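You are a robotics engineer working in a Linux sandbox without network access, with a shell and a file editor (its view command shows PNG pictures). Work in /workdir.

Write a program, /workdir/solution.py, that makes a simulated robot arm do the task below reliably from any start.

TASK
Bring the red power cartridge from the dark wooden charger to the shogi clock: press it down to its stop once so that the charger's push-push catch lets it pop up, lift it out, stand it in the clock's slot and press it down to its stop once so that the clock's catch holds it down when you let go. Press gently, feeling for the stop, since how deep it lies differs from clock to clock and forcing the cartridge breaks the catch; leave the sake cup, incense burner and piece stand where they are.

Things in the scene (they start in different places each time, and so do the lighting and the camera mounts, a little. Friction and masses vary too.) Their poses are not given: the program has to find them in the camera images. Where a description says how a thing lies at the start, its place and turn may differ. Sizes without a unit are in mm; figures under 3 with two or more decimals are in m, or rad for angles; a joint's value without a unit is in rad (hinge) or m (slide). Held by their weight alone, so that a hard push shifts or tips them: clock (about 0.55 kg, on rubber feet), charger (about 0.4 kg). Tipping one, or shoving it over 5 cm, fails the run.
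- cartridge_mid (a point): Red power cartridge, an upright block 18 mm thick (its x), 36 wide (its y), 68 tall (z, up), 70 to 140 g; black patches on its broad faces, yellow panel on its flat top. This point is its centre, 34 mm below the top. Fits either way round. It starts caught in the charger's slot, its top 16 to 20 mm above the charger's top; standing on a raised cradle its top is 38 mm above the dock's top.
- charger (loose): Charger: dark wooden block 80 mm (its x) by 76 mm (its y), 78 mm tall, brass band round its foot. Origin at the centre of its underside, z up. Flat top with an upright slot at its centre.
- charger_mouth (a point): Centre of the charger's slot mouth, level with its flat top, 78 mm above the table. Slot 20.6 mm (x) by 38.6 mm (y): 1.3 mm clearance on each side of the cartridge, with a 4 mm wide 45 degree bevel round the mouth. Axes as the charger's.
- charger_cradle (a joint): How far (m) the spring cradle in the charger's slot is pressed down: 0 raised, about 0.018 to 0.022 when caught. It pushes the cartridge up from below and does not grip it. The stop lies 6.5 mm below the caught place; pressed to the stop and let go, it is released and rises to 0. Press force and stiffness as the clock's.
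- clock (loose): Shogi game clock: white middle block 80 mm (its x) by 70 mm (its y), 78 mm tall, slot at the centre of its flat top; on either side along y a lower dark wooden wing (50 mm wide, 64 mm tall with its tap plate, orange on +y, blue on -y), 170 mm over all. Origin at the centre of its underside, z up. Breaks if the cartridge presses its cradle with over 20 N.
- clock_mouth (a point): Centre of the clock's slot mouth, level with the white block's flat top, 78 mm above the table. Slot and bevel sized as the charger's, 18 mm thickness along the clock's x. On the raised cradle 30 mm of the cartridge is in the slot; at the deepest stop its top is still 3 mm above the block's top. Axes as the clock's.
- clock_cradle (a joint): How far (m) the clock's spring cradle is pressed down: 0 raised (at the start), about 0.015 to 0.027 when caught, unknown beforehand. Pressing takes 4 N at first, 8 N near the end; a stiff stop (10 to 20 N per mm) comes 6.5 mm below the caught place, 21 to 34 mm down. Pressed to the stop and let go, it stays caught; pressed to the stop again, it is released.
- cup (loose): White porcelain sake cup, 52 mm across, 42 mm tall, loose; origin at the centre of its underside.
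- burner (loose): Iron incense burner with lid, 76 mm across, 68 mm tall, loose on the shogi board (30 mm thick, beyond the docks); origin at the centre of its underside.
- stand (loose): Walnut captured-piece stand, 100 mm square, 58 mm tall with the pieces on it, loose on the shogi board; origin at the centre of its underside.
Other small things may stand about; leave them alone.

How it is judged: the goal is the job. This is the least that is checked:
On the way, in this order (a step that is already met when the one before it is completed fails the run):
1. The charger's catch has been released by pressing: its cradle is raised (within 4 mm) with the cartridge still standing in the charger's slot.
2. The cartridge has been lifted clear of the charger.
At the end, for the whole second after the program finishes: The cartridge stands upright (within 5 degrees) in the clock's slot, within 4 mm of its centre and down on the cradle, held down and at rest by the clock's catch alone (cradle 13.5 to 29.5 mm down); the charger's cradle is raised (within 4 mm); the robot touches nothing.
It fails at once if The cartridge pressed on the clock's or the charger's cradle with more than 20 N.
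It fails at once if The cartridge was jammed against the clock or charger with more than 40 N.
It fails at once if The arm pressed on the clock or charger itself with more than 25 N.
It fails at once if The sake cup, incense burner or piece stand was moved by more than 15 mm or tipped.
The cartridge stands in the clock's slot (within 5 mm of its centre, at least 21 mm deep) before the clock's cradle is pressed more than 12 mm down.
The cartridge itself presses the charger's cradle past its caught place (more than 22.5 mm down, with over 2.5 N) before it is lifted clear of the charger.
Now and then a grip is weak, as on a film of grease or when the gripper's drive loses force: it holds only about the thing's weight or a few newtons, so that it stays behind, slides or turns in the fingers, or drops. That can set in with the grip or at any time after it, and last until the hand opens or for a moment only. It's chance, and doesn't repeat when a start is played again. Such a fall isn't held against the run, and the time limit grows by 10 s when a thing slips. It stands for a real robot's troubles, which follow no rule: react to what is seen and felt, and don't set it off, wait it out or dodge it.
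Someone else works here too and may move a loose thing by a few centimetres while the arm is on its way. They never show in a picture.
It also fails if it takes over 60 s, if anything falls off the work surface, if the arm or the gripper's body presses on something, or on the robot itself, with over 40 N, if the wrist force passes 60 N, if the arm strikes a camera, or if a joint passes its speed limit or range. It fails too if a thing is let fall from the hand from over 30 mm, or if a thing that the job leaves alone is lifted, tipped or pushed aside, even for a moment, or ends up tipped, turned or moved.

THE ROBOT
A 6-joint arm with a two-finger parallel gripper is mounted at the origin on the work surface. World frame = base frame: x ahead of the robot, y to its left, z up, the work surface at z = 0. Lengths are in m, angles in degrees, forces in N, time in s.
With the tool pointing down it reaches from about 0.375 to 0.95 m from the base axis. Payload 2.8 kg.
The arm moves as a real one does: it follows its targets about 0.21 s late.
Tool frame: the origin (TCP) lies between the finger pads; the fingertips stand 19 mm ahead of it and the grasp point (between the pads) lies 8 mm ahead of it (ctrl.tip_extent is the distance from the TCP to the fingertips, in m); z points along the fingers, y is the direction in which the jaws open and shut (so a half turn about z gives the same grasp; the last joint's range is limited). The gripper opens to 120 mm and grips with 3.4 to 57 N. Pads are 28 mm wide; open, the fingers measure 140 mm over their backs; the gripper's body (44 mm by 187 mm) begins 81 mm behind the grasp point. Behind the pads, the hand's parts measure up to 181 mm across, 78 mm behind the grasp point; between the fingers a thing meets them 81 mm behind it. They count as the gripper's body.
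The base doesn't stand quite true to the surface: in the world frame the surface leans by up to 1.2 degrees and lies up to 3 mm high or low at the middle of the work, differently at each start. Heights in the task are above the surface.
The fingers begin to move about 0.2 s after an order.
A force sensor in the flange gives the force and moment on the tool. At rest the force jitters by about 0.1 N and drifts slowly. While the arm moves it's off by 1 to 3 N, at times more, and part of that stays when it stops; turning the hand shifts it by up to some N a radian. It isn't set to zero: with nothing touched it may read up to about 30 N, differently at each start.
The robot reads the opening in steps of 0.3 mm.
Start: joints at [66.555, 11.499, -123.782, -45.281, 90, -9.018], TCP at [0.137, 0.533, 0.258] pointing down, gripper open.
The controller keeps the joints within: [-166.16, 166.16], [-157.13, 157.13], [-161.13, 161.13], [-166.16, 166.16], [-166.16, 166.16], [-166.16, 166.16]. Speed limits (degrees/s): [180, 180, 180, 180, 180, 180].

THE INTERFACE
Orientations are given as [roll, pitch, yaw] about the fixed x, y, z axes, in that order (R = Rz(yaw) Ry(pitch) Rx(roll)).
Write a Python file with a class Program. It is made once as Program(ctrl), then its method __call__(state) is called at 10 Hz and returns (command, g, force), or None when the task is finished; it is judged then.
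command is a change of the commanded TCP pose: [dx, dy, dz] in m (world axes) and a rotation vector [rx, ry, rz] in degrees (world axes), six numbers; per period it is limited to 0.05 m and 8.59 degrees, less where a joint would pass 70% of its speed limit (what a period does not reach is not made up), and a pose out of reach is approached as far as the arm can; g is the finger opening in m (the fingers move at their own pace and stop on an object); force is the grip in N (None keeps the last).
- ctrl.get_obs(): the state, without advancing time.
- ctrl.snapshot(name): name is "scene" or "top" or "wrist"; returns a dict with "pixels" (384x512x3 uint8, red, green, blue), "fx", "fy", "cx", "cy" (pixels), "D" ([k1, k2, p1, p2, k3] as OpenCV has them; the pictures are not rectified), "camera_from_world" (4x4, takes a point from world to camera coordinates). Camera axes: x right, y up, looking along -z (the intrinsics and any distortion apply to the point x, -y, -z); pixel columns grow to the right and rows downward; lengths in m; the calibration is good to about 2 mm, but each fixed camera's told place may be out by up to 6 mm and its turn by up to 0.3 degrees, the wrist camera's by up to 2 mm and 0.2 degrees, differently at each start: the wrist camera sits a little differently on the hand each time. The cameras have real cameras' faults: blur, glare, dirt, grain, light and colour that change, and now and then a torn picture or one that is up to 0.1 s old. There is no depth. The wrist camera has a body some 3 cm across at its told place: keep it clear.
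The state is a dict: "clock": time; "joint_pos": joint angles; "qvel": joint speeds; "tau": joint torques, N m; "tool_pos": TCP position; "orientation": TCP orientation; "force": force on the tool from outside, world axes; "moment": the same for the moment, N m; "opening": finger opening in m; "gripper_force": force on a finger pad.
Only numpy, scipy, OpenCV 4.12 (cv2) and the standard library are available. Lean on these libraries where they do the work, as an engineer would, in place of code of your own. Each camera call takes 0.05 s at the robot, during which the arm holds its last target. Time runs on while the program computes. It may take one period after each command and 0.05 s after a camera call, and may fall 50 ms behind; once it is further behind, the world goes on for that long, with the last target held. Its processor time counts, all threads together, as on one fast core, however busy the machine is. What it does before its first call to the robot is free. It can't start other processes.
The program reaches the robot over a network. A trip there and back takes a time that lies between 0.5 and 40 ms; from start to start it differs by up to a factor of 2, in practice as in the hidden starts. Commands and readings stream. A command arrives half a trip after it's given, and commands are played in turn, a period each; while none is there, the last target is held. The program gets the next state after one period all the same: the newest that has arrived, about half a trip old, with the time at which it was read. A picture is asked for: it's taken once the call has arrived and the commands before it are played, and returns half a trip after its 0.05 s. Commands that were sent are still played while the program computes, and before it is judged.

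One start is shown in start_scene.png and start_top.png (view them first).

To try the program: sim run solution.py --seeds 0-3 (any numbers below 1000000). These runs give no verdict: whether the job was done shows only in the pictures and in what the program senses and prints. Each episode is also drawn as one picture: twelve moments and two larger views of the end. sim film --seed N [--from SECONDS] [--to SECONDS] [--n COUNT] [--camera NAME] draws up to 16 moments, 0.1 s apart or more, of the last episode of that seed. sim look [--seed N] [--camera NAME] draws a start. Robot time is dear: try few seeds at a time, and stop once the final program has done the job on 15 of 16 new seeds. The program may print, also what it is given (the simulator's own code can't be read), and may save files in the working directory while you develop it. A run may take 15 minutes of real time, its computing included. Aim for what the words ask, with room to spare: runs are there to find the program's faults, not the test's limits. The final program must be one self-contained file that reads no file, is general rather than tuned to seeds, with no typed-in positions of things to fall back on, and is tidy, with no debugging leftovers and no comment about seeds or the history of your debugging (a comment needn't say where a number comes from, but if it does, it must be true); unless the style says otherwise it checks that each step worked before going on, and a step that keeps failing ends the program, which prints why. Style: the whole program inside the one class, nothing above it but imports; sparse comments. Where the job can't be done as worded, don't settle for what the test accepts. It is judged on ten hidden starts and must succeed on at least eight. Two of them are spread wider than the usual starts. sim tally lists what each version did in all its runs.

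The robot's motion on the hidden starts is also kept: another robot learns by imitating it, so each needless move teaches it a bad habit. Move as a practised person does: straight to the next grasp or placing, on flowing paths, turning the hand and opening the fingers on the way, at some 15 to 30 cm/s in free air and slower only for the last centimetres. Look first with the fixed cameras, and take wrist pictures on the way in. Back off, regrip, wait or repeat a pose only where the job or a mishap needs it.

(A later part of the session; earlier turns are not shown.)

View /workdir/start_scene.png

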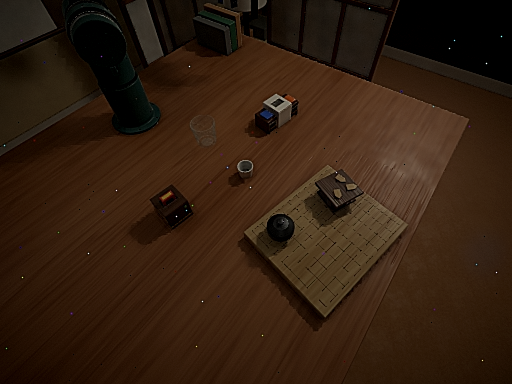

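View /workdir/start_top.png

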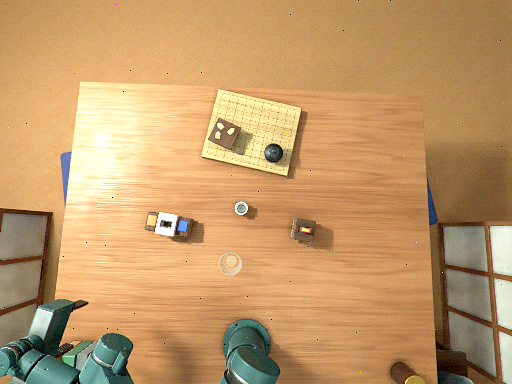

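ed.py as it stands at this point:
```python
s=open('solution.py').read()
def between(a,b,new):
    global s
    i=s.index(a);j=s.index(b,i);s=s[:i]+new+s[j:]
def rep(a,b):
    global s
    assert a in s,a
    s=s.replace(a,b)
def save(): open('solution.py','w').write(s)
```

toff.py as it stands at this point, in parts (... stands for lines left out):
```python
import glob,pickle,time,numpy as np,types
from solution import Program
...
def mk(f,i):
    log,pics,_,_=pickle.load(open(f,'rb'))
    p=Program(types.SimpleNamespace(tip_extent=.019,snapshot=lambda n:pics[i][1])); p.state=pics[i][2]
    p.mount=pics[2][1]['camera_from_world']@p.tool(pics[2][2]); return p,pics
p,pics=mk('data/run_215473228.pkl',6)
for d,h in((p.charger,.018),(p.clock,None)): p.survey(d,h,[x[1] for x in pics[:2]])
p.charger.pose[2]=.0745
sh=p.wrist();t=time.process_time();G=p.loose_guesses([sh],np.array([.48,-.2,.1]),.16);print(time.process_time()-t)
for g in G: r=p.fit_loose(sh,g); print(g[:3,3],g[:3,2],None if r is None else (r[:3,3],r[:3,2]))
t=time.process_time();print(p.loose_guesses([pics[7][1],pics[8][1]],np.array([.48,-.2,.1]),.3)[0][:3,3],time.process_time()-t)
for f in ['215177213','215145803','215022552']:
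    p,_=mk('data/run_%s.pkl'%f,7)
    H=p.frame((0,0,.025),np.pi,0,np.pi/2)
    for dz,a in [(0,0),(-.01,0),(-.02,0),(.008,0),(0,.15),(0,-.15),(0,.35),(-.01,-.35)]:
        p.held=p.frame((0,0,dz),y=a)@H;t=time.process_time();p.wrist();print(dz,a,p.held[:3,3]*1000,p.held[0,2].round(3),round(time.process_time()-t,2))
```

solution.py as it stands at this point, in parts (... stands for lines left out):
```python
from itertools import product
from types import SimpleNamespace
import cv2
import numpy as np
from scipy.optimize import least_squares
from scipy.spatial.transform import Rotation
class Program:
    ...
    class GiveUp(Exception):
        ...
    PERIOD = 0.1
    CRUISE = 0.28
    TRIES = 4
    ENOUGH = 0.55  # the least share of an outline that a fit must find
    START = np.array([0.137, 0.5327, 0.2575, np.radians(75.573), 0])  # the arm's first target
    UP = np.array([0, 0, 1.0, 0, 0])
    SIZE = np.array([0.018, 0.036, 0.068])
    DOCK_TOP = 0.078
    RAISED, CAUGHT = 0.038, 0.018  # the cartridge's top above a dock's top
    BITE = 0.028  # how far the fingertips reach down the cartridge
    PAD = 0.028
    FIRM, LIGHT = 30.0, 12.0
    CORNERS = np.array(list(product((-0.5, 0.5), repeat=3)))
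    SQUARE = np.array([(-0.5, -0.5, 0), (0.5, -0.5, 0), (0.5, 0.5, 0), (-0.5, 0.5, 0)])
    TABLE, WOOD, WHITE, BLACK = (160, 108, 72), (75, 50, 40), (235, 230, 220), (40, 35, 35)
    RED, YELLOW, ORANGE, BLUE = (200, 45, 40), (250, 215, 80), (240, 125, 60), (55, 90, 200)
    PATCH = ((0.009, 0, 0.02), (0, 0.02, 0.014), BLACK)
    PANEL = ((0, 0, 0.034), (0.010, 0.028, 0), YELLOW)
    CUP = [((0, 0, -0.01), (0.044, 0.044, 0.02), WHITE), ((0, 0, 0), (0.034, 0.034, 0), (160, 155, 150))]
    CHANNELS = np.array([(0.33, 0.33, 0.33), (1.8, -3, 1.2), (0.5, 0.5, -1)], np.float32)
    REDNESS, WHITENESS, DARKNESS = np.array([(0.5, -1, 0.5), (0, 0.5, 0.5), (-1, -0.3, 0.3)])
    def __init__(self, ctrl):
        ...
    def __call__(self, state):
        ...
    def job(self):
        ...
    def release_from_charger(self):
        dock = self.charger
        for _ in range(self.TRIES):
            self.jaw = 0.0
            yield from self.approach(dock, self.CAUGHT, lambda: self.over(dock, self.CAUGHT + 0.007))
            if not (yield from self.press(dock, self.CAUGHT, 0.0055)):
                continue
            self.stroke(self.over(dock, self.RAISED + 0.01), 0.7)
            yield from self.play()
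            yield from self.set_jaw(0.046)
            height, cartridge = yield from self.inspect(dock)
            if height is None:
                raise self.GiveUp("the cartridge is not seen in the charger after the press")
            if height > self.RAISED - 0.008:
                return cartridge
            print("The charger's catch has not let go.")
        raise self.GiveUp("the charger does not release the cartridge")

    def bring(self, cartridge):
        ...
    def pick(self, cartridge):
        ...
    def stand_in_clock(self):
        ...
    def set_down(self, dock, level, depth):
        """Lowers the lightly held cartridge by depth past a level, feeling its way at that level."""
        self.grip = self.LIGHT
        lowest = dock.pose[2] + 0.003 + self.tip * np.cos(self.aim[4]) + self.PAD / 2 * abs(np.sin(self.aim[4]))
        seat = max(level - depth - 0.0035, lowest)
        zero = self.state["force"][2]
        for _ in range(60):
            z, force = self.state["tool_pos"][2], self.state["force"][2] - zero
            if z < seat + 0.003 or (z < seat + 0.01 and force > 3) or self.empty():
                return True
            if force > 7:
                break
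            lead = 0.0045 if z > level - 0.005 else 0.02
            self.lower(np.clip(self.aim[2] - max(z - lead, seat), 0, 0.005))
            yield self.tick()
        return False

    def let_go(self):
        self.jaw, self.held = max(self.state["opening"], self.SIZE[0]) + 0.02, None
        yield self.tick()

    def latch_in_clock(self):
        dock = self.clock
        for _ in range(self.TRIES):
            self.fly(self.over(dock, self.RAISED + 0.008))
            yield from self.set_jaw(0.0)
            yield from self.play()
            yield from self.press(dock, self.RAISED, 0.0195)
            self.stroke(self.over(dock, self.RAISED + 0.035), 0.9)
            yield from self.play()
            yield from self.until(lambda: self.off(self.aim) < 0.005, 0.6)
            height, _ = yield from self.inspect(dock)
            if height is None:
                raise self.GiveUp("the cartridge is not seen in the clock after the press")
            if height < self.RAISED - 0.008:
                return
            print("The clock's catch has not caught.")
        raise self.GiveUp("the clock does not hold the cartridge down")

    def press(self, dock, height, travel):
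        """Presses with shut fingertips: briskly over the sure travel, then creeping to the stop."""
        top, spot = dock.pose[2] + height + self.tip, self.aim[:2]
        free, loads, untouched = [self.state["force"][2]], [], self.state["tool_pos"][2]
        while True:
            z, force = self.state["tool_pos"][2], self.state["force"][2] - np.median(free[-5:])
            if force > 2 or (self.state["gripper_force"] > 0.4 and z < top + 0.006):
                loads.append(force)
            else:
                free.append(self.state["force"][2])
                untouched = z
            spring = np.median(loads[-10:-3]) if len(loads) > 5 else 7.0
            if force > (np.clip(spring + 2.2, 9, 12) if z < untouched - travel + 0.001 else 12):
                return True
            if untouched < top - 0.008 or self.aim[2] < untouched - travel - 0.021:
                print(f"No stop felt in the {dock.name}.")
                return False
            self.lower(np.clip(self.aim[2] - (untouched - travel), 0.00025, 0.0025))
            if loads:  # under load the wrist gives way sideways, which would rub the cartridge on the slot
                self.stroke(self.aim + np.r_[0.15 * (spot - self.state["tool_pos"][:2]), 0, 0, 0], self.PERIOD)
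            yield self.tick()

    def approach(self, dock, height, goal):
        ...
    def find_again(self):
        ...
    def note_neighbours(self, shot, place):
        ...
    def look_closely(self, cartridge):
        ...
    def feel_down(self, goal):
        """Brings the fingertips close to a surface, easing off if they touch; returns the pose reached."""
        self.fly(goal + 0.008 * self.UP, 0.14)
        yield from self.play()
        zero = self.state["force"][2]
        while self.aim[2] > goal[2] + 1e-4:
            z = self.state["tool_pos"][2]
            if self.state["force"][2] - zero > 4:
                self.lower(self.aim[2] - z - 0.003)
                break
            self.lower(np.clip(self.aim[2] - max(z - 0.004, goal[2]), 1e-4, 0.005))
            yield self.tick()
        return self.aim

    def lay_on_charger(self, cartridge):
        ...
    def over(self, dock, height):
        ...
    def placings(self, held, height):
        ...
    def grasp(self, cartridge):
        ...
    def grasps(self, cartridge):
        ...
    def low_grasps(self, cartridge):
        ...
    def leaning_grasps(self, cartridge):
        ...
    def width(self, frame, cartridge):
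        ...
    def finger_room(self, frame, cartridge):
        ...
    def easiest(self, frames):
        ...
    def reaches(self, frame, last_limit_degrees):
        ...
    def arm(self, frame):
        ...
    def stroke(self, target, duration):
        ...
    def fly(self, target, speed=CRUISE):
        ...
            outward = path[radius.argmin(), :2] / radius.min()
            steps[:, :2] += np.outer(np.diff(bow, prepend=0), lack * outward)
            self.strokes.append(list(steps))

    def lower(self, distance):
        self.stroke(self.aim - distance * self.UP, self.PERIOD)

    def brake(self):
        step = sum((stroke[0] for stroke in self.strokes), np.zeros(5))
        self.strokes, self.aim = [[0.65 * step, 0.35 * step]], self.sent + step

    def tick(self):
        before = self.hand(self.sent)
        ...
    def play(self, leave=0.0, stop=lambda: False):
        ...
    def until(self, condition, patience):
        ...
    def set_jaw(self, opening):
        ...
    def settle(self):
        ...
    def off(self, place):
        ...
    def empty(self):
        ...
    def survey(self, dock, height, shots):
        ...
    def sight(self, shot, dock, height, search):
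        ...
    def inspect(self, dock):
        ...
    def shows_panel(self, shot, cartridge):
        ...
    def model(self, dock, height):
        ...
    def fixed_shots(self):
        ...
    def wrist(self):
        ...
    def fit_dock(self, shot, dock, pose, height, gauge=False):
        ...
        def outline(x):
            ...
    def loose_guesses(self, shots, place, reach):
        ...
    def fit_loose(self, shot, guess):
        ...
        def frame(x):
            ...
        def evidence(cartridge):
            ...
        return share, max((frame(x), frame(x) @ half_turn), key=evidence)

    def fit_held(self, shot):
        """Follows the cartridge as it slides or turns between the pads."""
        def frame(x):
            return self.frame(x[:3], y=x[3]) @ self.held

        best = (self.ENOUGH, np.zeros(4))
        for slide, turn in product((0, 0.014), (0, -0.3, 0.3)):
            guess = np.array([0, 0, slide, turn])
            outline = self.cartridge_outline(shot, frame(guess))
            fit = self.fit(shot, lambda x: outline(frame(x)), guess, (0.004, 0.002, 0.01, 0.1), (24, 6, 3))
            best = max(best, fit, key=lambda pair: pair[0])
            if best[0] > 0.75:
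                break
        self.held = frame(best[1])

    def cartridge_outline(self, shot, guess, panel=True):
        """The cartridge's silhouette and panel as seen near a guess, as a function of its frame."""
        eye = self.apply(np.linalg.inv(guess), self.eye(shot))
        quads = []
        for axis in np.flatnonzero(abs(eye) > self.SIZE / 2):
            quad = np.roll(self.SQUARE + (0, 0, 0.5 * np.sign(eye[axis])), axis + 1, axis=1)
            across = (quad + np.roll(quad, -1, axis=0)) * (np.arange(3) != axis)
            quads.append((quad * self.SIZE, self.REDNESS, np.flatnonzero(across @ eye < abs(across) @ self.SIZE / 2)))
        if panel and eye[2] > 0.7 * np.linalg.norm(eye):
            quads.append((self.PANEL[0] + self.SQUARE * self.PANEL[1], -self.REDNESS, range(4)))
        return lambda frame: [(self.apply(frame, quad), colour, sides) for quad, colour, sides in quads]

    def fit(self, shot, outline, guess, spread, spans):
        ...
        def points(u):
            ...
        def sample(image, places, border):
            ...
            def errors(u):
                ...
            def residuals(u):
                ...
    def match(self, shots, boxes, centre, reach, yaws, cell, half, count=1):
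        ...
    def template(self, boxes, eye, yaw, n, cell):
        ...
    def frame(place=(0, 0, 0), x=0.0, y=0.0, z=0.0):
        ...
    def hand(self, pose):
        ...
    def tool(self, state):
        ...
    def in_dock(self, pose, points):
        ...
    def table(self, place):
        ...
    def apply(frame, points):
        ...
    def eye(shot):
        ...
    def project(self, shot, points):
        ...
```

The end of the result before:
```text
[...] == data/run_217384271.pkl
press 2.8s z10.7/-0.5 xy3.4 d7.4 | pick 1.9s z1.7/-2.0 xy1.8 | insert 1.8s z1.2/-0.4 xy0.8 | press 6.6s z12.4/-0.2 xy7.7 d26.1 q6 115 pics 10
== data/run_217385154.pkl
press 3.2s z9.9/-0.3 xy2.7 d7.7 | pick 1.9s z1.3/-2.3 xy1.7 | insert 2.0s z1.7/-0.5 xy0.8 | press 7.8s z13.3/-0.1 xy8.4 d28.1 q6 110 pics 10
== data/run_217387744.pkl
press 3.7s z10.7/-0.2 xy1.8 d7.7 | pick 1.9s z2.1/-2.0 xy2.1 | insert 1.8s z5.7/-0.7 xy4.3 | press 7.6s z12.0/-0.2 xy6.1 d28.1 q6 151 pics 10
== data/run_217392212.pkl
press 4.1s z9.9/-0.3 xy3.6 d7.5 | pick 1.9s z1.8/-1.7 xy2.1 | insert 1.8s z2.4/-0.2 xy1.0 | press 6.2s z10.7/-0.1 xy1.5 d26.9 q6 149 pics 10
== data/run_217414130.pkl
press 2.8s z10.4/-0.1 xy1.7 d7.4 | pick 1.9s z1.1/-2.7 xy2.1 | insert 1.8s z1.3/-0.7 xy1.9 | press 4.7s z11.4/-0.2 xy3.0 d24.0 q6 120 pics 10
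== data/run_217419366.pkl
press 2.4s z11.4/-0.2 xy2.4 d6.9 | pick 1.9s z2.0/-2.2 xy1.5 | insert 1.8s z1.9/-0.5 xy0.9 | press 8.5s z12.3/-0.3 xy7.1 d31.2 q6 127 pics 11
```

```bash
cd /workdir; python3 show.py epw 217351961|tail -n +6| sed 's/m0\.[0-9]* //g';  python3 show.py l 217385154 | tail -96 | head -86| awk 'NR<25||NR%3==0||NR>76' | cut -c1-6,21-120; python3 show.py e 217385154 217387744 217419366 | grep -v 'pic[345]'
```

View /workdir/t.png

```text
15.0 pic6 fit_loose 1.00 [0.7, -2.9, -0.1, -17.5]
15.0 pic6 fit_loose 0.14 [4.4, -3.8, -0.0, 179.8]
15.0 pic6 fit_loose 0.33 [3.5, -1.6, -0.0, 227.3]
16.6 pic7 fit_loose 0.94 [0.9, 0.2, -0.3, 2.5]
24.9 pic8 fit_loose 0.83 [-0.3, -2.4, -0.1, 8.6]
29.8 pic9 fit_held 0.89 [-2.2, 0.5, 6.2, 23.3]
29.8 pic9 fit_dock 1.00 [608.8, 132.6, 78.7, -236.2, 0.0, 0.0, 0.0]
30.4 pic10 fit_held 0.89 [-5.2, -0.3, 0.5, 171.7]
30.4 pic10 fit_dock 1.00 [608.7, 132.9, 79.4, -234.0, 0.0, 0.0, 0.0]
31.0 pic11 fit_held 0.92 [0.0, 0.4, 3.9, -23.5]
31.0 pic11 fit_dock 0.97 [608.8, 133.1, 79.4, -232.9, 0.0, 0.0, 0.0]
31.4 pic12 fit_held 0.81 [-0.9, 0.0, 1.4, 24.8]
31.4 pic12 fit_dock 1.00 [608.7, 132.9, 79.2, -233.1, 0.0, 0.0, 0.0]
34.2 pic13 fit_held 0.92 [1.7, -0.5, -10.8, 25.5]
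34.2 pic13 fit_dock 1.00 [608.8, 132.8, 79.4, -235.1, 0.0, 0.0, 0.0]
34.7 pic14 fit_held 0.92 [0.1, 0.3, -0.4, 3.9]
34.7 pic14 fit_dock 0.97 [608.9, 132.9, 78.8, -234.3, 0.0, 0.0, 0.0]
37.1 pic15 fit_held 0.92 [-0.0, -0.0, 0.3, -6.1]
37.1 pic15 fit_dock 1.00 [609.0, 133.2, 79.3, -234.1, 0.0, 0.0, 0.0]
37.6 pic16 fit_held 0.94 [-0.2, 0.0, 0.2, 3.2]
37.6 pic16 fit_dock 0.97 [609.0, 133.4, 78.9, -233.2, 0.0, 0.0, 0.0]
40.0 pic17 fit_held 0.94 [0.1, -0.0, -0.4, 3.7]
40.0 pic17 fit_dock 1.00 [609.3, 133.6, 79.3, -233.0, 0.0, 0.0, 0.0]
40.6 pic18 fit_held 0.97 [-0.2, 0.0, 0.3, -0.2]
40.6 pic18 fit_dock 0.94 [609.3, 133.9, 78.8, -231.3, 0.0, 0.0, 0.0]

15.93 _clock/play [ 480.6 -210.3  134.1] [ -1.7   2.2 -16.2] [-7.1  4.3 -0.8] 38.0 0.0
16.03 _clock/until [ 480.3 -210.5  140.8] [-2.   2.1 -9.5] [-6.4  4.2 -1.5] 38.0 0.0
16.13 /set_jaw/until [ 481.6 -211.6  146.4] [-0.7  0.9 -3.9] [-6.4  4.  -0.5] 38.0 0.0
16.28 /set_jaw/until [ 481.8 -212.   149.1] [-0.4  0.5 -1.2] [-6.7  4.1 -0.9] 38.0 0.0
16.38 /set_jaw/until [ 481.9 -212.1  149.5] [-0.3  0.4 -0.8] [-6.6  4.  -1. ] 38.0 0.0
16.48 /set_jaw/until [ 482.  -212.2  149.8] [-0.2  0.3 -0.5] [-6.2  4.1 -0.8] 20.4 0.0
16.58 /press [ 482.1 -212.3  149.9] [-0.1  0.2  2.2] [-6.8  4.1 -1.2] 2.9 0.0
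16.68 /press [ 482.2 -212.3  150.1] [-0.   0.2  4.8] [-6.5  4.2 -1.3] 0.6 0.0
16.78 /press [ 482.1 -212.3  150. ] [-0.1  0.2  7.3] [-6.5  4.  -1.2] 0.6 0.0
16.88 /press [ 482.4 -212.4  149.9] [0.3 0.1 9.6] [-6.5  4.3 -0.9] 0.6 0.0
16.98 /press [ 483.  -212.9  147.6] [ 0.8 -0.4  9.8] [-6.8  4.5 -0.5] 0.6 0.0
17.08 /press [ 483.3 -213.1  144.5] [ 1.1 -0.6  9.3] [-6.7  3.9 -0.6] 0.6 0.0
17.18 /press [ 483.6 -213.3  141.7] [ 1.4 -0.8  9. ] [-6.9  3.9  0.1] 0.6 0.0
17.28 /press [ 484.2 -213.7  139.5] [ 2.3 -1.4  9.2] [-6.9  4.7  2.8] 0.6 1.6
17.38 /press [ 484.8 -214.   137.5] [ 3.3 -1.9  9.7] [-7.   4.6  3.5] 0.6 2.1
17.48 /press [ 483.9 -213.5  134.4] [ 2.7 -1.6  9.1] [-6.   3.6  4. ] 0.6 2.2
17.58 /press [ 483.5 -213.4  131.8] [ 2.5 -1.6  9. ] [-5.1  3.4  4.6] 0.6 2.4
17.68 /press [ 482.8 -213.1  129. ] [ 1.9 -1.3  6.7] [-6.1  2.7  5. ] 0.6 2.6
17.78 /press [ 482.8 -213.1  126.7] [ 1.9 -1.4  4.7] [-5.6  2.6  6. ] 0.6 3.0
17.88 /press [ 482.7 -213.   125. ] [ 1.9 -1.5  3.2] [-5.7  2.2  5.3] 0.6 3.0
17.98 /press [ 482.7 -213.   124.1] [ 2.  -1.6  2.7] [-5.5  2.2  5.6] 0.6 2.9
18.08 /press [ 482.7 -213.   123.7] [ 2.  -1.6  2.5] [-5.5  2.3  5.6] 0.6 2.8
18.18 /press [ 482.7 -213.   123.5] [ 2.1 -1.7  2.5] [-4.8  1.7  5.5] 0.6 2.8
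18.28 /press [ 482.7 -213.   123.2] [ 2.2 -1.8  2.5] [-4.9  1.8  5.4] 0.6 2.9
18.58 /press [ 482.6 -213.   122.7] [ 2.4 -2.   2.7] [-4.5  1.7  5.8] 0.6 3.0
18.88 /press [ 482.6 -213.   122.2] [ 2.5 -2.3  2.9] [-3.9  1.4  6. ] 0.6 3.1
19.18 /press [ 482.6 -213.   121.6] [ 2.7 -2.5  3.1] [-3.7  1.1  6.2] 0.6 3.2
19.48 /press [ 482.6 -213.   121.1] [ 2.9 -2.7  3.3] [-3.6  1.1  6.6] 0.6 3.3
19.78 /press [ 482.6 -213.   120.5] [ 3.1 -2.9  3.6] [-2.9  0.9  6.7] 0.6 3.4
20.08 /press [ 482.6 -213.   120. ] [ 3.3 -3.1  3.7] [-3.1  0.6  6.8] 0.6 3.5
20.38 /press [ 482.6 -213.   119.4] [ 3.4 -3.3  3.9] [-2.5  0.4  7.1] 0.6 3.6
20.68 /press [ 482.6 -213.   118.9] [ 3.6 -3.6  4.1] [-2.5  0.4  7.3] 0.6 3.7
20.98 /press [ 482.5 -213.   118.3] [ 3.7 -3.8  4.3] [-2.2  0.1  7.8] 0.6 3.8
21.28 /press [ 482.5 -212.9  117.6] [ 3.8 -3.9  4.4] [-2.   0.2  8.1] 0.6 3.9
21.58 /press [ 482.4 -212.9  117. ] [ 3.8 -4.1  4.5] [-1.8  0.   8.1] 0.6 4.0
21.88 /press [ 482.3 -212.9  116.3] [ 3.8 -4.3  4.6] [-1.8 -0.1  8.2] 0.6 4.0
22.18 /press [ 482.3 -212.9  115.6] [ 3.8 -4.4  4.6] [-1.9  0.   8.3] 0.6 4.1
22.48 /press [ 482.3 -212.9  115. ] [ 3.8 -4.6  4.7] [-1.6 -0.1  8.4] 0.6 4.2
22.78 /press [ 482.4 -212.9  114.4] [ 4.  -4.8  4.9] [-1.8 -0.1  8.5] 0.6 4.3
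23.08 /press [ 482.4 -212.9  113.8] [ 4.1 -5.   5.1] [-1.6 -0.9  8.8] 0.6 4.5
23.38 /press [ 482.5 -212.9  113.3] [ 4.3 -5.2  5.3] [-1.4 -0.9  9. ] 0.6 4.6
23.58 /press [ 482.5 -212.9  112.8] [ 4.4 -5.3  5.3] [-1.6 -0.9  9. ] 0.6 4.7
23.68 /press [ 482.5 -212.9  112.6] [ 4.4 -5.3  5.4] [-1.5 -1.2  9.3] 0.6 4.7
23.78 /press [ 482.4 -212.9  112.4] [ 4.5 -5.4  5.4] [-1.5 -1.4  9.4] 0.6 4.7
23.88 /press [ 482.4 -212.8  112.2] [ 4.5 -5.4  5.4] [-1.3 -1.7  9.1] 0.6 4.8
23.98 /press [ 482.4 -212.8  112. ] [ 4.5 -5.5  5.5] [-1.1 -1.7  9.4] 0.6 4.8
24.08 /press [ 482.4 -212.8  111.8] [ 4.6 -5.5  5.6] [-1.3 -2.1  9.7] 0.6 4.9
24.18 /press [ 482.6 -212.9  111.7] [ 4.8 -5.6  5.7] [-1.  -1.9 10.3] 0.6 5.1
24.28 /press [ 482.7 -212.9  111.6] [ 4.9 -5.7  5.9] [-1.2 -1.9 10.7] 0.6 5.3
24.38 /play [ 482.7 -213.   111.5] [ 4.8 -5.6  3.6] [-1.7 -1.5 11.5] 0.6 5.8
24.48 /play [ 482.7 -213.   111.4] [ 4.4 -5.1 -2.7] [-1.8 -1.6 12.1] 0.6 6.3
== data/run_217385154.pkl
12.3 pic6 fit_held 0.88 [-1.9, 0.7, 2.4, -13.4]
m0.70 12.3 pic6 fit_dock 1.00 [482.4, -213.0, 85.1, 6003.9, 0.0, 0.0, 0.0]
12.9 pic7 fit_held 0.88 [0.3, -0.0, -0.4, 5.1]
12.9 pic7 fit_dock 1.00 [482.3, -212.5, 85.3, 5998.5, 0.0, 0.0, 0.0]
16.1 pic8 fit_dock 0.91 [482.2, -212.5, 85.1, 6000.0, -0.9, 0.1, 33.9]
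16.1 pic8 fit_dock 0.94 [482.2, -212.5, 85.0, 5999.9, -0.9, 0.2, 34.2]
25.5 pic9 fit_dock 1.00 [481.4, -211.9, 85.1, 6002.1, -0.4, 0.0, 11.9]
25.5 pic9 fit_dock 1.00 [481.4, -211.9, 85.1, 6002.2, -0.5, 0.2, 12.9]

== data/run_217387744.pkl
14.6 pic6 fit_held 0.90 [-0.2, 0.6, 0.4, -19.0]
m0.76 14.6 pic6 fit_dock 1.00 [552.8, 144.1, 78.1, 10.5, 0.0, 0.0, 0.0]
15.2 pic7 fit_held 0.90 [0.3, -0.0, -0.6, 2.3]
15.2 pic7 fit_dock 1.00 [551.2, 145.3, 76.3, 13.6, 0.0, 0.0, 0.0]
18.3 pic8 fit_dock 0.91 [552.0, 144.9, 78.1, 5.3, -1.2, 0.1, 33.6]
18.3 pic8 fit_dock 0.91 [552.0, 144.9, 78.0, 5.2, -1.2, 0.2, 33.9]
27.5 pic9 fit_dock 1.00 [552.0, 144.8, 77.8, 8.0, -0.9, 0.0, 11.2]
27.5 pic9 fit_dock 1.00 [552.0, 144.8, 77.8, 8.1, -0.9, 0.2, 12.1]

== data/run_217419366.pkl
7.4 pic6 fit_dock 0.87 [399.7, 223.2, 78.9, 200.0, 0.3, -0.1, 36.2]
7.4 pic6 fit_dock 0.83 [399.6, 223.3, 79.1, 200.5, 0.4, -0.0, 36.5]
11.9 pic7 fit_held 0.90 [-0.5, -0.6, -0.5, 5.5]
m0.59 11.9 pic7 fit_dock 1.00 [417.5, -270.3, 83.9, -99.8, 0.0, 0.0, 0.0]
12.5 pic8 fit_held 0.88 [0.0, 0.1, -0.0, 0.0]
12.5 pic8 fit_dock 1.00 [417.7, -270.3, 83.9, -101.2, 0.0, 0.0, 0.0]
15.6 pic9 fit_dock 0.97 [417.8, -270.4, 83.9, -96.9, 0.5, 0.0, 34.9]
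15.6 pic9 fit_dock 0.97 [417.8, -270.4, 83.8, -97.1, 0.5, 0.1, 35.2]
25.7 pic10 fit_dock 1.00 [417.7, -269.4, 83.8, -101.3, 0.9, 0.2, 10.3]
25.7 pic10 fit_dock 1.00 [417.7, -269.4, 83.8, -101.7, 0.8, 0.3, 11.4]
```

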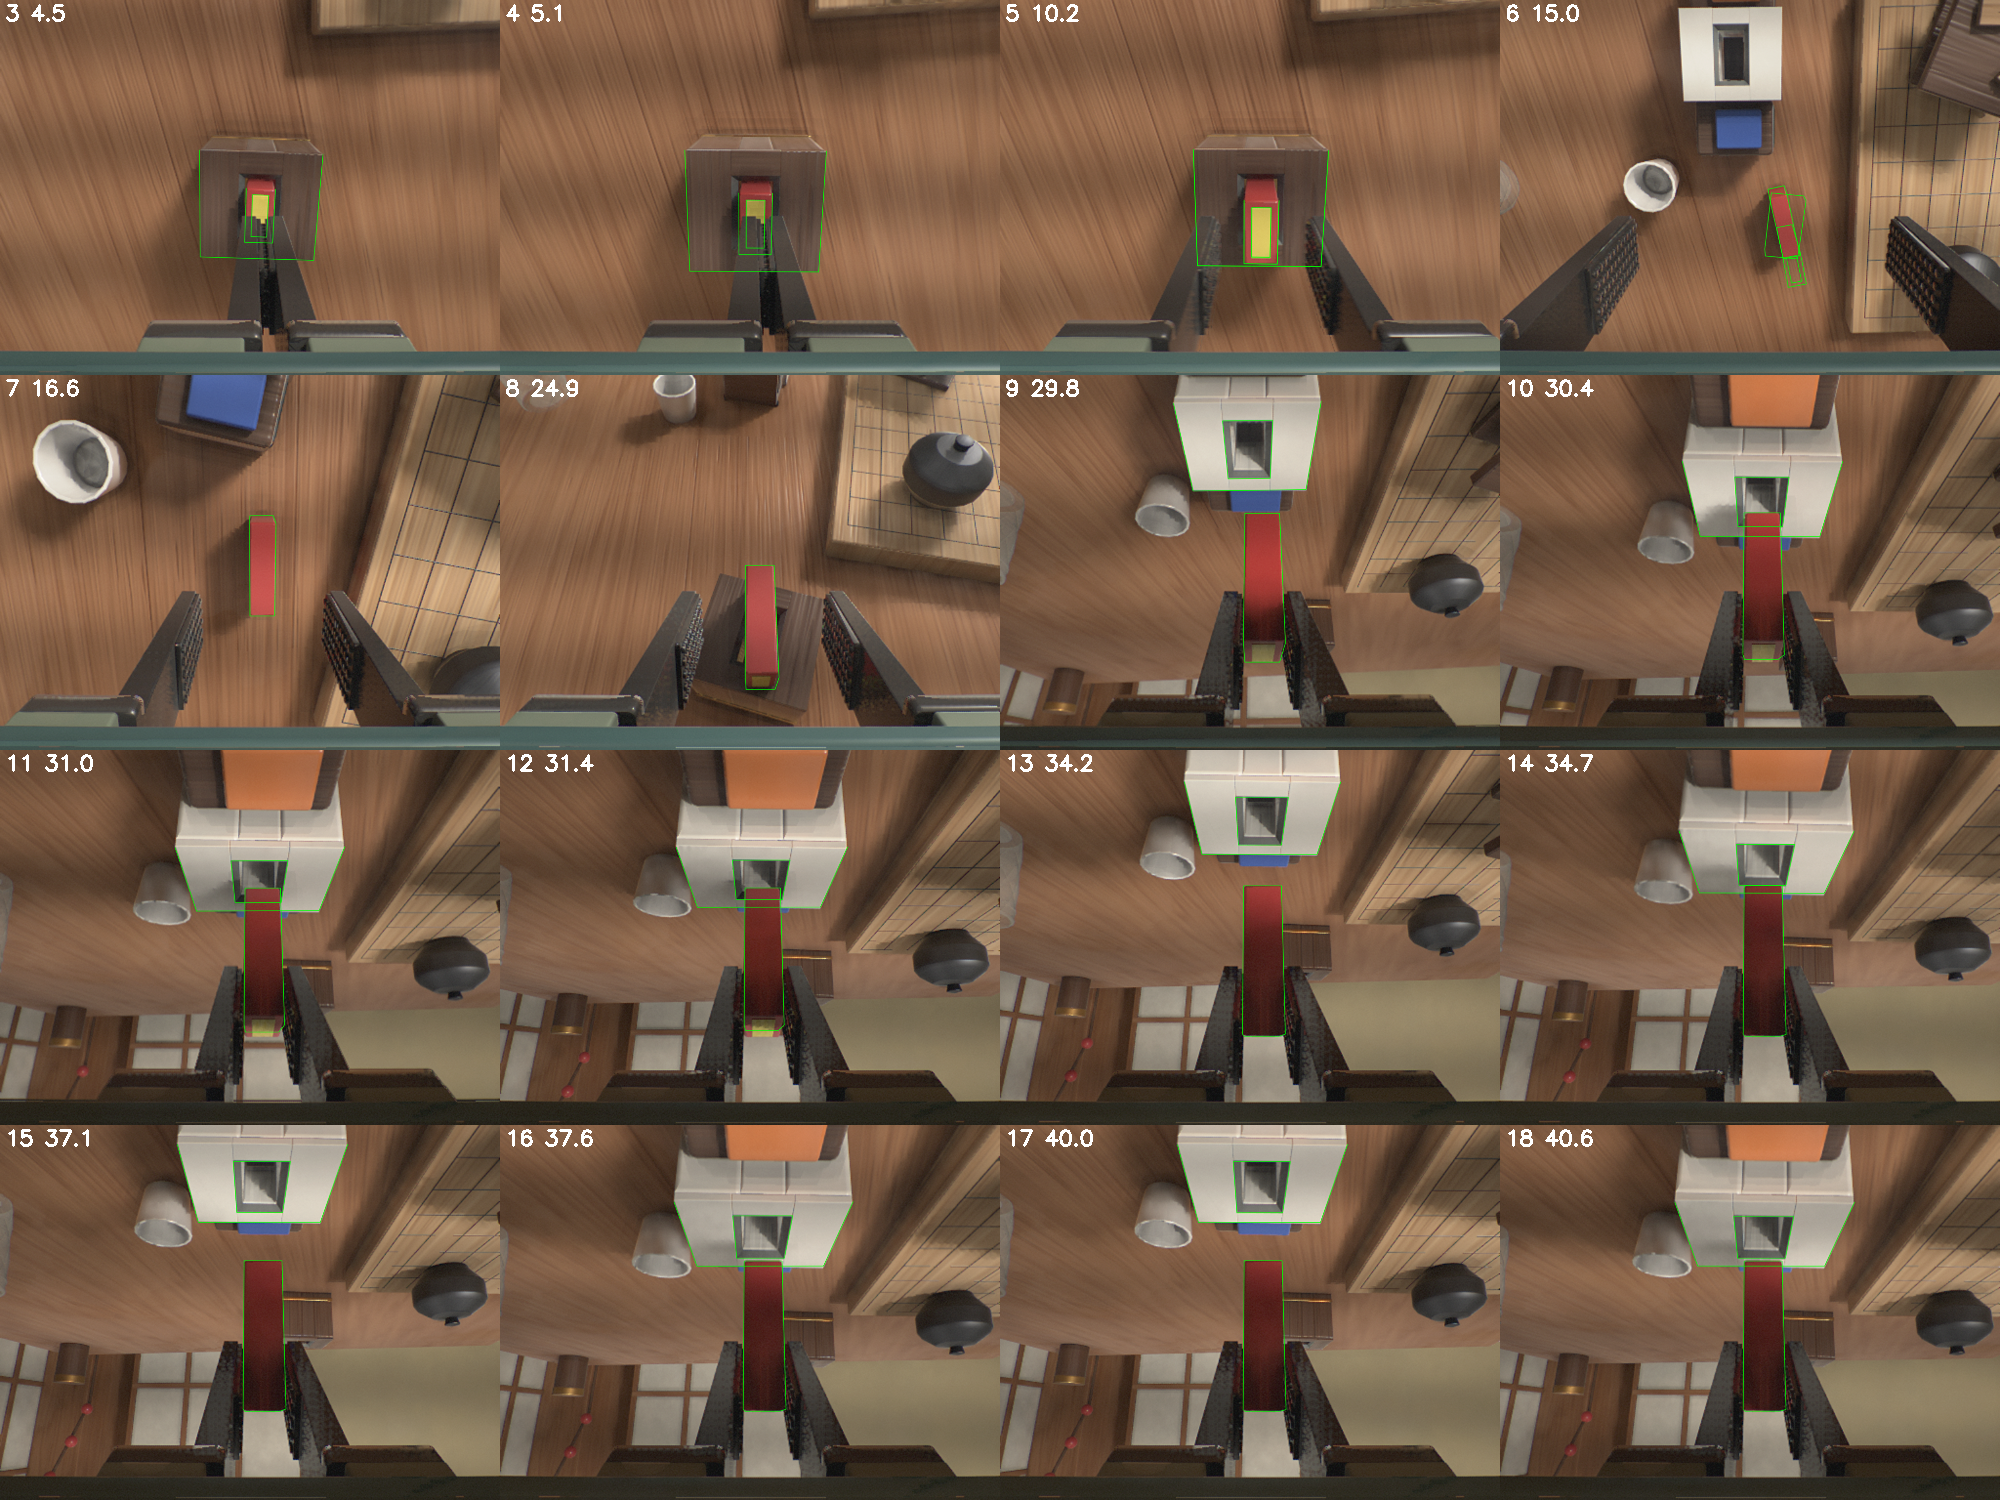

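```bash
cd /workdir; python3 - <<'E'
from ed import *
between("        top, spot = dock.pose","            spring = np.median",'''        top = dock.pose[2] + height + self.tip
        free, loads, untouched = [self.state["force"]], [], self.state["tool_pos"][2]
        while True:
            z = self.state["tool_pos"][2]
            *sideways, force = self.state["force"] - np.median(free[-5:], axis=0)
            if force > 2 or (self.state["gripper_force"] > 0.4 and z < top + 0.006):
                loads.append(force)
            else:
                free.append(self.state["force"])
                untouched = z
''')
between("            if loads:  # under","            yield self.tick()","            self.give_way(sideways)\n")
rep('''        zero = self.state["force"][2]
        for _ in range(60):
            z, force = self.state["tool_pos"][2], self.state["force"][2] - zero
''','''        zero = self.state["force"]
        for _ in range(60):
            z = self.state["tool_pos"][2]
            *sideways, force = self.state["force"] - zero
''')
rep("max(z - lead, seat), 0, 0.005))\n","max(z - lead, seat), 0, 0.005))\n            self.give_way(sideways)\n")
rep("    def brake(",'''    def give_way(self, force):
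        """Yields to a sideways force, so that the cartridge does not rub on the slot."""
        shift = np.clip(1e-4 * (force - np.clip(force, -0.8, 0.8)), -3e-4, 3e-4)
        self.stroke(self.aim + np.r_[shift, 0, 0, 0], self.PERIOD)

    def brake(''')
between("        best = (self.ENOUGH, np.zeros(4))","    def cartridge_outline",'''        def attempt(guess, spread, span):
            outline = self.cartridge_outline(shot, frame(guess))
            return self.fit(shot, lambda x: outline(frame(x)), np.array(guess), spread, (span, 5, 3))

        fits = [attempt((0, 0, 0, 0), (0.0015, 0.002, 0.0015, 0.005), 8)]
        if fits[0][0] < 0.77:
            fits += [attempt((0, 0, slide, turn), (0.004, 0.002, 0.01, 0.1), 24)
                     for slide, turn in product((0, 0.014), (0, -0.3, 0.3))]
        share, x = max(fits, key=lambda fit: fit[0] + 0.1 * (fit is fits[0]))
        if share > self.ENOUGH:
            self.held = frame(x)

''')
rep("Follows the cartridge as it slides or turns between the pads.","Refines the held cartridge's frame; a slide or turn is believed only if it fits clearly better.")
rep("eye[2] > 0.7 * np.linalg.norm(eye):","eye[2] - self.SIZE[2] / 2 > 0.12 * np.linalg.norm(eye):")
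rep("self.RAISED - 0.008","self.POPPED")
rep("    BITE =","    POPPED = 0.029  # any higher, and no catch holds it\n    BITE =")
save()
E
cat > toff3.py <<'E'
exec(open('toff.py').read().split("p,pics=mk")[0])
for f in ['215177213','215022552']:
    p,_=mk('data/run_%s.pkl'%f,7)
    H=p.frame((0,0,.025),np.pi,0,np.pi/2)
    for dz,a in [(0,0),(-.005,0),(-.01,0),(-.02,0),(.008,0),(0,.06),(0,.15),(0,-.15),(0,.35),(-.01,-.35)]:
        p.held=p.frame((0,0,dz),y=a)@H;t=time.process_time();p.wrist();print(dz,a,p.held[:3,3]*1000,p.held[0,2].round(3),round(time.process_time()-t,2))
for f,ii,flat in [('217351961',(9,10,11),0),('215784816',(9,10),0),('216695369',(9,10,11,12,13),1)]:
    p,_=mk('data/run_%s.pkl'%f,9)
    C=p.frame(y=np.pi/2)@p.frame(z=0 if flat else np.pi/2)
    H=np.linalg.inv(p.hand([.027,0,.0273-(.009 if flat else .018),np.pi,-np.pi/4]))@C;print(f,H[:3,3]*1000,H[0,2].round(3))
    for i in ii:
        p,_=mk('data/run_%s.pkl'%f,i);p.held=H;t=time.process_time();p.wrist();H=p.held;print('  ',H[:3,3]*1000,H[0,2].round(3),round(time.process_time()-t,2))
E
OMP_NUM_THREADS=1 python3 toff3.py
```

```text
0 0 [-0.23   1.021 26.218] 0.003 0.02
-0.005 0 [-1.629  1.069 30.143] -0.003 0.09
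-0.01 0 [-1.585  1.067 30.03 ] -0.003 0.09
-0.02 0 [-1.63   1.068 30.151] -0.003 0.11
0.008 0 [-1.985  1.094 30.985] -0.002 0.02
0 0.06 [-1.668  1.071 30.258] -0.003 0.1
0 0.15 [-1.682  1.073 30.3  ] -0.004 0.1
0 -0.15 [-1.645  1.07  30.156] -0.002 0.09
0 0.35 [-1.68   1.071 30.289] -0.003 0.09
-0.01 -0.35 [-1.66   1.071 30.196] -0.003 0.11
0 0 [ 0.621  0.96  25.825] -0.004 0.02
-0.005 0 [ 1.433  0.907 24.138] -0.003 0.02
-0.01 0 [-4.924  1.156 30.277] 0.089 0.1
-0.02 0 [ 0.18   1.009 27.682] -0.016 0.11
0.008 0 [-1.503  1.074 30.152] -0.001 0.02
0 0.06 [-4.928  1.162 30.417] 0.087 0.1
0 0.15 [ 0.002  1.02  28.198] -0.017 0.09
0 -0.15 [-2.812  0.959 24.887] 0.145 0.09
0 0.35 [ 0.009  1.019 28.167] -0.017 0.1
-0.01 -0.35 [-5.014  1.17  30.554] 0.087 0.11
217351961 [12.516 -0.    25.668] -0.707
   [11.66   0.234 29.262] -0.704 0.02
   [11.509  0.332 29.816] -0.703 0.02
   [11.352  0.322 30.353] -0.703 0.01
215784816 [12.516 -0.    25.668] -0.707
   [13.001  0.983 27.166] -0.705 0.02
   [13.13   0.974 26.914] -0.704 0.01
216695369 [ 6.152 -0.    32.032] -0.707
   [ 2.469  0.248 31.997] -0.706 0.02
   [ 2.28   0.346 32.351] -0.706 0.02
   [ 2.312  0.377 32.512] -0.706 0.02
   [ 2.282  0.421 32.638] -0.706 0.02
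   [ 2.198  0.353 32.61 ] -0.705 0.02
```

```bash
cd /workdir; cat solution.py wrap.txt drop.txt > dev.py; sim run dev.py --seeds 12,14,23|grep -v drawn; python3 show.py s 3; awk 'length>120' solution.py; wc -l solution.py; sed -n 1,345p solution.py
```

```text
seed 12: ran (60.14 s, 0.88 s of it while the program computed)
  peaks (forces smoothed over 0.04 s; joint_speed as a share of its limit): {'wrist_N': 10.03, 'joint_speed': 0.49}
  printed:
    test drop 0.44400000000000006 13.325
    The cartridge got away; looking for it.
    The cartridge got away; looking for it.
    The cartridge got away; looking for it.
    Done: the clock's catch holds the cartridge.
    run_217613745
seed 14: ran (44.77 s, 0.47 s of it while the program computed)
  peaks (forces smoothed over 0.04 s; joint_speed as a share of its limit): {'wrist_N': 15.89, 'joint_speed': 0.49}
  printed:
    test drop 0.5880000000000001 12.4333
    The cartridge got away; looking for it.
    Done: the clock's catch holds the cartridge.
    run_217588304
seed 23: ran (39.15 s, 0.45 s of it while the program computed)
  peaks (forces smoothed over 0.04 s; joint_speed as a share of its limit): {'wrist_N': 10.96, 'joint_speed': 0.47}; upsets: ['clock was moved 27 mm at 10.7 s']
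  printed:
    test drop 0.201 10.2
    The cartridge got away; looking for it.
    Done: the clock's catch holds the cartridge.
    run_217584451
3 run
== data/run_217584451.pkl
press 2.7s z10.5/-0.2 xy2.5 d7.1 | pick 1.9s z1.6/-2.1 xy2.2 | pick 2.7s z3.2/-2.5 xy2.1 | insert 1.3s z1.7/-0.8 xy1.0 | pick 2.4s z0.6/-2.3 xy1.2 | insert 1.8s z6.2/-0.4 xy3.6 | press 6.0s z10.8/-0.3 xy1.9 d28.1 q6 107 pics 13
== data/run_217588304.pkl
press 2.9s z11.3/-0.1 xy5.9 d6.8 | pick 1.9s z1.7/-2.1 xy1.4 | pick 2.9s z1.3/-2.8 xy1.3 | insert 1.2s z17.1/-0.3 xy5.6 | pick 2.6s z0.5/-2.4 xy1.3 | insert 1.8s z6.0/-0.2 xy1.6 | press 5.3s z11.5/-0.2 xy4.0 d25.9 q6 128 pics 13
== data/run_217613745.pkl
press 3.6s z10.1/-0.6 xy2.4 d7.7 | pick 1.9s z2.1/-1.1 xy1.6 | pick 2.8s z0.8/-2.1 xy0.9 | pick 3.0s z0.7/-2.8 xy1.3 | insert 1.3s z9.2/-0.5 xy2.5 | pick 2.6s z0.8/-1.7 xy1.1 | pick 2.6s z0.1/-2.7 xy1.3 | insert 1.8s z6.0/-0.1 xy3.5 | press 4.1s z10.6/-0.1 xy2.0 d22.7 q6 120 pics 21
794 solution.py
from itertools import product
from types import SimpleNamespace

import cv2
import numpy as np
from scipy.optimize import least_squares
from scipy.spatial.transform import Rotation


class Program:
    """Moves the power cartridge from the charger to the shogi clock.

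    The steps are generators that yield one command per period. Lengths are in m, angles in rad.
    A hand pose is (x, y, z, yaw, tilt); a dock's pose is (x, y, z, yaw) of its slot mouth.
    """

    class GiveUp(Exception):
        pass

    PERIOD = 0.1
    CRUISE = 0.28
    TRIES = 4
    ENOUGH = 0.55  # the least share of an outline that a fit must find
    START = np.array([0.137, 0.5327, 0.2575, np.radians(75.573), 0])  # the arm's first target
    UP = np.array([0, 0, 1.0, 0, 0])
    SIZE = np.array([0.018, 0.036, 0.068])
    DOCK_TOP = 0.078
    RAISED, CAUGHT = 0.038, 0.018  # the cartridge's top above a dock's top
    POPPED = 0.029  # any higher, and no catch holds it
    BITE = 0.028  # how far the fingertips reach down the cartridge
    PAD = 0.028
    FIRM, LIGHT = 30.0, 12.0

    CORNERS = np.array(list(product((-0.5, 0.5), repeat=3)))
    SQUARE = np.array([(-0.5, -0.5, 0), (0.5, -0.5, 0), (0.5, 0.5, 0), (-0.5, 0.5, 0)])
    TABLE, WOOD, WHITE, BLACK = (160, 108, 72), (75, 50, 40), (235, 230, 220), (40, 35, 35)
    RED, YELLOW, ORANGE, BLUE = (200, 45, 40), (250, 215, 80), (240, 125, 60), (55, 90, 200)
    PATCH = ((0.009, 0, 0.02), (0, 0.02, 0.014), BLACK)
    PANEL = ((0, 0, 0.034), (0.010, 0.028, 0), YELLOW)
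    CUP = [((0, 0, -0.01), (0.044, 0.044, 0.02), WHITE), ((0, 0, 0), (0.034, 0.034, 0), (160, 155, 150))]
    CHANNELS = np.array([(0.33, 0.33, 0.33), (1.8, -3, 1.2), (0.5, 0.5, -1)], np.float32)
    REDNESS, WHITENESS, DARKNESS = np.array([(0.5, -1, 0.5), (0, 0.5, 0.5), (-1, -0.3, 0.3)])

    def __init__(self, ctrl):
        cv2.setNumThreads(1)
        self.ctrl = ctrl
        self.tip = ctrl.tip_extent
        self.sent, self.aim, self.strokes = self.START.copy(), self.START.copy(), []
        self.jaw, self.grip = 0.12, self.FIRM
        self.state = self.mount = self.last_seen = None
        self.cups = []
        self.held = None  # the cartridge's frame in the tool frame
        self.charger = SimpleNamespace(
            name="charger", pose=None, top=(0.080, 0.076, 0), rim=self.DARKNESS, half=0.064, turn=180,
            boxes=[((0, 0, -0.039), (0.080, 0.076, 0.078), (45, 28, 22)),
                   ((0, 0, 0), (0.080, 0.076, 0), self.WOOD)])
        self.clock = SimpleNamespace(
            name="clock", pose=None, top=(0.080, 0.070, 0), rim=self.WHITENESS, half=0.08, turn=360,
            boxes=[((0, 0, -0.049), (0.066, 0.170, 0.058), self.WOOD),
                   ((0.004, 0.06, -0.014), (0.038, 0.034, 0), self.ORANGE),
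                   ((0.004, -0.06, -0.014), (0.038, 0.034, 0), self.BLUE),
                   ((0, 0, -0.004), (0.080, 0.070, 0.008), self.WHITE),
                   ((0, 0, 0), (0.025, 0.043, 0), self.BLACK)])
        self.steps = self.job()

    def __call__(self, state):
        self.state = state
        try:
            return next(self.steps, None)
        except self.GiveUp as reason:
            print("Stopped:", reason)
            return None

    # The job

    def job(self):
        shots = self.fixed_shots()
        self.mount = self.ctrl.snapshot("wrist")["camera_from_world"] @ self.tool(self.ctrl.get_obs())
        self.survey(self.charger, self.CAUGHT, shots)
        self.survey(self.clock, None, shots)
        cartridge = yield from self.release_from_charger()
        for _ in range(self.TRIES):
            if (yield from self.bring(cartridge)):
                break
            print("The cartridge got away; looking for it.")
            dock, cartridge = yield from self.find_again()
            if dock is self.clock:
                break
        else:
            raise self.GiveUp("the cartridge keeps getting away")
        yield from self.latch_in_clock()
        print("Done: the clock's catch holds the cartridge.")

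    def release_from_charger(self):
        dock = self.charger
        for _ in range(self.TRIES):
            self.jaw = 0.0
            yield from self.approach(dock, self.CAUGHT, lambda: self.over(dock, self.CAUGHT + 0.007))
            if not (yield from self.press(dock, self.CAUGHT, 0.0055)):
                continue
            self.stroke(self.over(dock, self.RAISED + 0.01), 0.7)
            yield from self.play()
            yield from self.set_jaw(0.046)
            height, cartridge = yield from self.inspect(dock)
            if height is None:
                raise self.GiveUp("the cartridge is not seen in the charger after the press")
            if height > self.POPPED:
                return cartridge
            print("The charger's catch has not let go.")
        raise self.GiveUp("the charger does not release the cartridge")

    def bring(self, cartridge):
        """Takes the cartridge from where it is to the clock; tells whether it stands in the slot."""
        if cartridge[2, 2] < 0.5 and not self.leaning_grasps(cartridge):
            if not (yield from self.pick(cartridge)):
                return False
            cartridge = yield from self.lay_on_charger(cartridge)
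        return cartridge is not None and (yield from self.pick(cartridge)) and (yield from self.stand_in_clock())

    def pick(self, cartridge):
        """Grasps the cartridge and starts the lift; tells whether it is between the fingers."""
        goal, width = self.grasp(cartridge)
        if np.linalg.norm((goal - self.aim)[[0, 1, 3]] * (1, 1, 0.04)) > 0.006:
            self.fly(goal + (self.aim[2] - goal[2]) * self.UP)
            yield from self.play(0.1)
        if cartridge[2, 2] > 0.5:
            self.fly(goal, 0.14)
            yield from self.play()
            yield from self.until(lambda: self.off(goal) < 0.005, 0.6)
        else:
            goal = yield from self.feel_down(goal)
        self.jaw, self.grip = 0.0, self.FIRM
        yield from self.until(lambda: self.state["opening"] < width + 0.002, 1.0)
        self.held, self.last_seen = np.linalg.inv(self.hand(goal)) @ cartridge, cartridge[:3, 3]
        self.stroke(goal + (max(goal[2], self.charger.pose[2] + 0.02) + 0.085 - goal[2]) * self.UP, 1.1)
        yield from self.play(0.5, self.empty)
        return not self.empty()

    def stand_in_clock(self):
        dock = self.clock
        for _ in range(self.TRIES):
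            yield from self.approach(dock, None, lambda: self.easiest(self.placings(self.held, 0.007)))
            if self.empty():
                return False
            mouth = self.placings(self.held, 0)[0][2, 3]
            if (yield from self.set_down(dock, mouth, self.SIZE[2] - self.RAISED)):
                break
            print("The cartridge met the slot's rim.")
            self.grip = self.FIRM
        else:
            raise self.GiveUp("the cartridge does not go into the clock's slot")
        yield from self.let_go()
        self.fly(self.over(dock, self.RAISED + 0.008), 0.16)
        yield from self.play()
        yield from self.until(lambda: self.off(self.aim) < 0.007, 0.6)
        height, _ = yield from self.inspect(dock)
        return height is not None

    def set_down(self, dock, level, depth):
        """Lowers the lightly held cartridge by depth past a level, feeling its way at that level."""
        self.grip = self.LIGHT
        lowest = dock.pose[2] + 0.003 + self.tip * np.cos(self.aim[4]) + self.PAD / 2 * abs(np.sin(self.aim[4]))
        seat = max(level - depth - 0.0035, lowest)
        zero = self.state["force"]
        for _ in range(60):
            z = self.state["tool_pos"][2]
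            *sideways, force = self.state["force"] - zero
            if z < seat + 0.003 or (z < seat + 0.01 and force > 3) or self.empty():
                return True
            if force > 7:
                break
            lead = 0.0045 if z > level - 0.005 else 0.02
            self.lower(np.clip(self.aim[2] - max(z - lead, seat), 0, 0.005))
            self.give_way(sideways)
            yield self.tick()
        return False

    def let_go(self):
        self.jaw, self.held = max(self.state["opening"], self.SIZE[0]) + 0.02, None
        yield self.tick()

    def latch_in_clock(self):
        dock = self.clock
        for _ in range(self.TRIES):
            self.fly(self.over(dock, self.RAISED + 0.008))
            yield from self.set_jaw(0.0)
            yield from self.play()
            yield from self.press(dock, self.RAISED, 0.0195)
            self.stroke(self.over(dock, self.RAISED + 0.035), 0.9)
            yield from self.play()
            yield from self.until(lambda: self.off(self.aim) < 0.005, 0.6)
            height, _ = yield from self.inspect(dock)
            if height is None:
                raise self.GiveUp("the cartridge is not seen in the clock after the press")
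            if height < self.POPPED:
                return
            print("The clock's catch has not caught.")
        raise self.GiveUp("the clock does not hold the cartridge down")

    def press(self, dock, height, travel):
        """Presses with shut fingertips: briskly over the sure travel, then creeping to the stop."""
        top = dock.pose[2] + height + self.tip
        free, loads, untouched = [self.state["force"]], [], self.state["tool_pos"][2]
        while True:
            z = self.state["tool_pos"][2]
            *sideways, force = self.state["force"] - np.median(free[-5:], axis=0)
            if force > 2 or (self.state["gripper_force"] > 0.4 and z < top + 0.006):
                loads.append(force)
            else:
                free.append(self.state["force"])
                untouched = z
            spring = np.median(loads[-10:-3]) if len(loads) > 5 else 7.0
            if force > (np.clip(spring + 2.2, 9, 12) if z < untouched - travel + 0.001 else 12):
                return True
            if untouched < top - 0.008 or self.aim[2] < untouched - travel - 0.021:
                print(f"No stop felt in the {dock.name}.")
                return False
            self.lower(np.clip(self.aim[2] - (untouched - travel), 0.00025, 0.0025))
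            self.give_way(sideways)
            yield self.tick()

    def approach(self, dock, height, goal):
        """Flies to goal() over a dock, correcting from wrist pictures on the way down."""
        for _ in range(self.TRIES):
            self.fly(goal() + 0.05 * self.UP)
            yield from self.play(0.1, self.empty)
            if self.empty():
                return
            self.stroke(goal() + 0.012 * self.UP, 0.8)
            yield from self.play(0.5, self.empty)
            misses, before = 0, None
            for _ in range(10):
                if self.empty():
                    return
                if not self.sight(self.wrist(), dock, height, before is None):
                    misses, before = misses + 1, None
                    if misses == 3:
                        break
                    yield self.tick()
                    continue
                target = goal()
                steady = before is not None and np.all(abs(target - before) < (0.002, 0.002, 0.004, 0.03, 0.03))
                before = target
                if steady:
                    self.stroke(target, 0.3)
                    yield from self.play()
                    yield from self.until(lambda: self.off(target[:2]) < 0.002, 0.8)
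                    return
                self.fly(target + 0.006 * self.UP)
                yield from self.play(0, self.empty)
            print(f"The {dock.name} is not where it was; looking again.")
            self.fly(self.aim + 0.1 * self.UP)
            yield from self.play()
            self.survey(dock, height, self.fixed_shots())
        raise self.GiveUp(f"the wrist camera does not find the {dock.name}")

    # After a slip

    def find_again(self):
        """The dock in which the cartridge stands, if any, and the cartridge's frame."""
        self.brake()
        self.jaw, self.held = 0.06, None
        for dock in (self.charger, self.clock):
            if np.linalg.norm(self.last_seen[:2] - dock.pose[:2]) < 0.015:
                self.fly(self.over(dock, self.SIZE[2] + 0.008))
                yield from self.settle()
                height, cartridge = yield from self.inspect(dock)
                if height is not None:
                    return dock, cartridge
        self.jaw, place = 0.12, self.last_seen
        for _ in range(self.TRIES):
            x, y = place[:2] * max(1, 0.4 / np.linalg.norm(place[:2]))
            self.fly(self.easiest([self.hand([x, y, 0.24, self.aim[3] + turn, 0]) for turn in (0, np.pi)]))
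            yield from self.settle()
            shot = self.wrist()
            fits = [self.fit_loose(shot, guess) for guess in self.loose_guesses([shot], place, 0.16)[:3]]
            share, cartridge = max(fits, key=lambda fit: fit[0])
            if share > self.ENOUGH:
                self.note_neighbours(shot, cartridge[:3, 3])
                cartridge = yield from self.look_closely(cartridge)
                if cartridge is not None:
                    return None, cartridge
            place = self.loose_guesses(self.fixed_shots(), self.last_seen, 0.3)[0][:3, 3]
        raise self.GiveUp("the fallen cartridge is not found")

    def note_neighbours(self, shot, place):
        if np.linalg.norm(place[:2] - self.clock.pose[:2]) < 0.17:
            self.sight(shot, self.clock, None, True)
        centre = (*place[:2], self.table(place) + 0.042)
        found = self.match([shot], self.CUP, centre, (0.09, 0.09), (0, np.pi / 4), 0.002, 0.036, 2)
        self.cups = [pose[:2] for score, pose in found
                     if score > 0.48 and np.linalg.norm((pose - self.clock.pose)[:2]) > 0.055]

    def look_closely(self, cartridge):
        goal, width = self.grasp(cartridge)
        self.jaw = width + 0.04
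        self.fly(goal + max(0.05, 0.135 - goal[2]) * self.UP)
        yield from self.settle()
        for _ in range(self.TRIES):
            share, seen = self.fit_loose(self.wrist(), cartridge)
            if share > self.ENOUGH:
                self.jaw = width + 0.018
                return seen
            yield self.tick()
        return None

    def feel_down(self, goal):
        """Brings the fingertips close to a surface, easing off if they touch; returns the pose reached."""
        self.fly(goal + 0.008 * self.UP, 0.14)
        yield from self.play()
        zero = self.state["force"][2]
        while self.aim[2] > goal[2] + 1e-4:
            z = self.state["tool_pos"][2]
            if self.state["force"][2] - zero > 4:
                self.lower(self.aim[2] - z - 0.003)
                break
            self.lower(np.clip(self.aim[2] - max(z - 0.004, goal[2]), 1e-4, 0.005))
            yield self.tick()
        return self.aim

    def lay_on_charger(self, cartridge):
        """Lays a fallen cartridge on the charger's top, where a leaning hand has room to take it."""
        lying = cartridge.copy()
        lying[:3, 3] = (0, 0, abs(cartridge[2, :3]) @ self.SIZE / 2)
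        rests = [self.frame(self.charger.pose[:3], z=turn) @ lying for turn in np.radians(np.arange(0, 360, 20))]
        hold = np.linalg.inv(self.held)
        goal = self.easiest([rest @ hold for rest in rests for grasp in self.leaning_grasps(rest)
                             if self.reaches(grasp, 140)])
        rest = self.hand(goal) @ self.held
        self.fly(goal + 0.06 * self.UP)
        yield from self.play(0.1, self.empty)
        self.stroke(goal + 0.012 * self.UP, 0.7)
        yield from self.play(0, self.empty)
        if self.empty():
            return None
        yield from self.set_down(self.charger, goal[2], 0)
        yield from self.let_go()
        self.stroke(self.aim + 0.05 * self.UP, 0.6)
        yield from self.play(0.2)
        return (yield from self.look_closely(rest))

    # Hand poses

    def over(self, dock, height):
        """Fingertips at a height over the slot; at the charger, jaws across the cartridge's thickness."""
```

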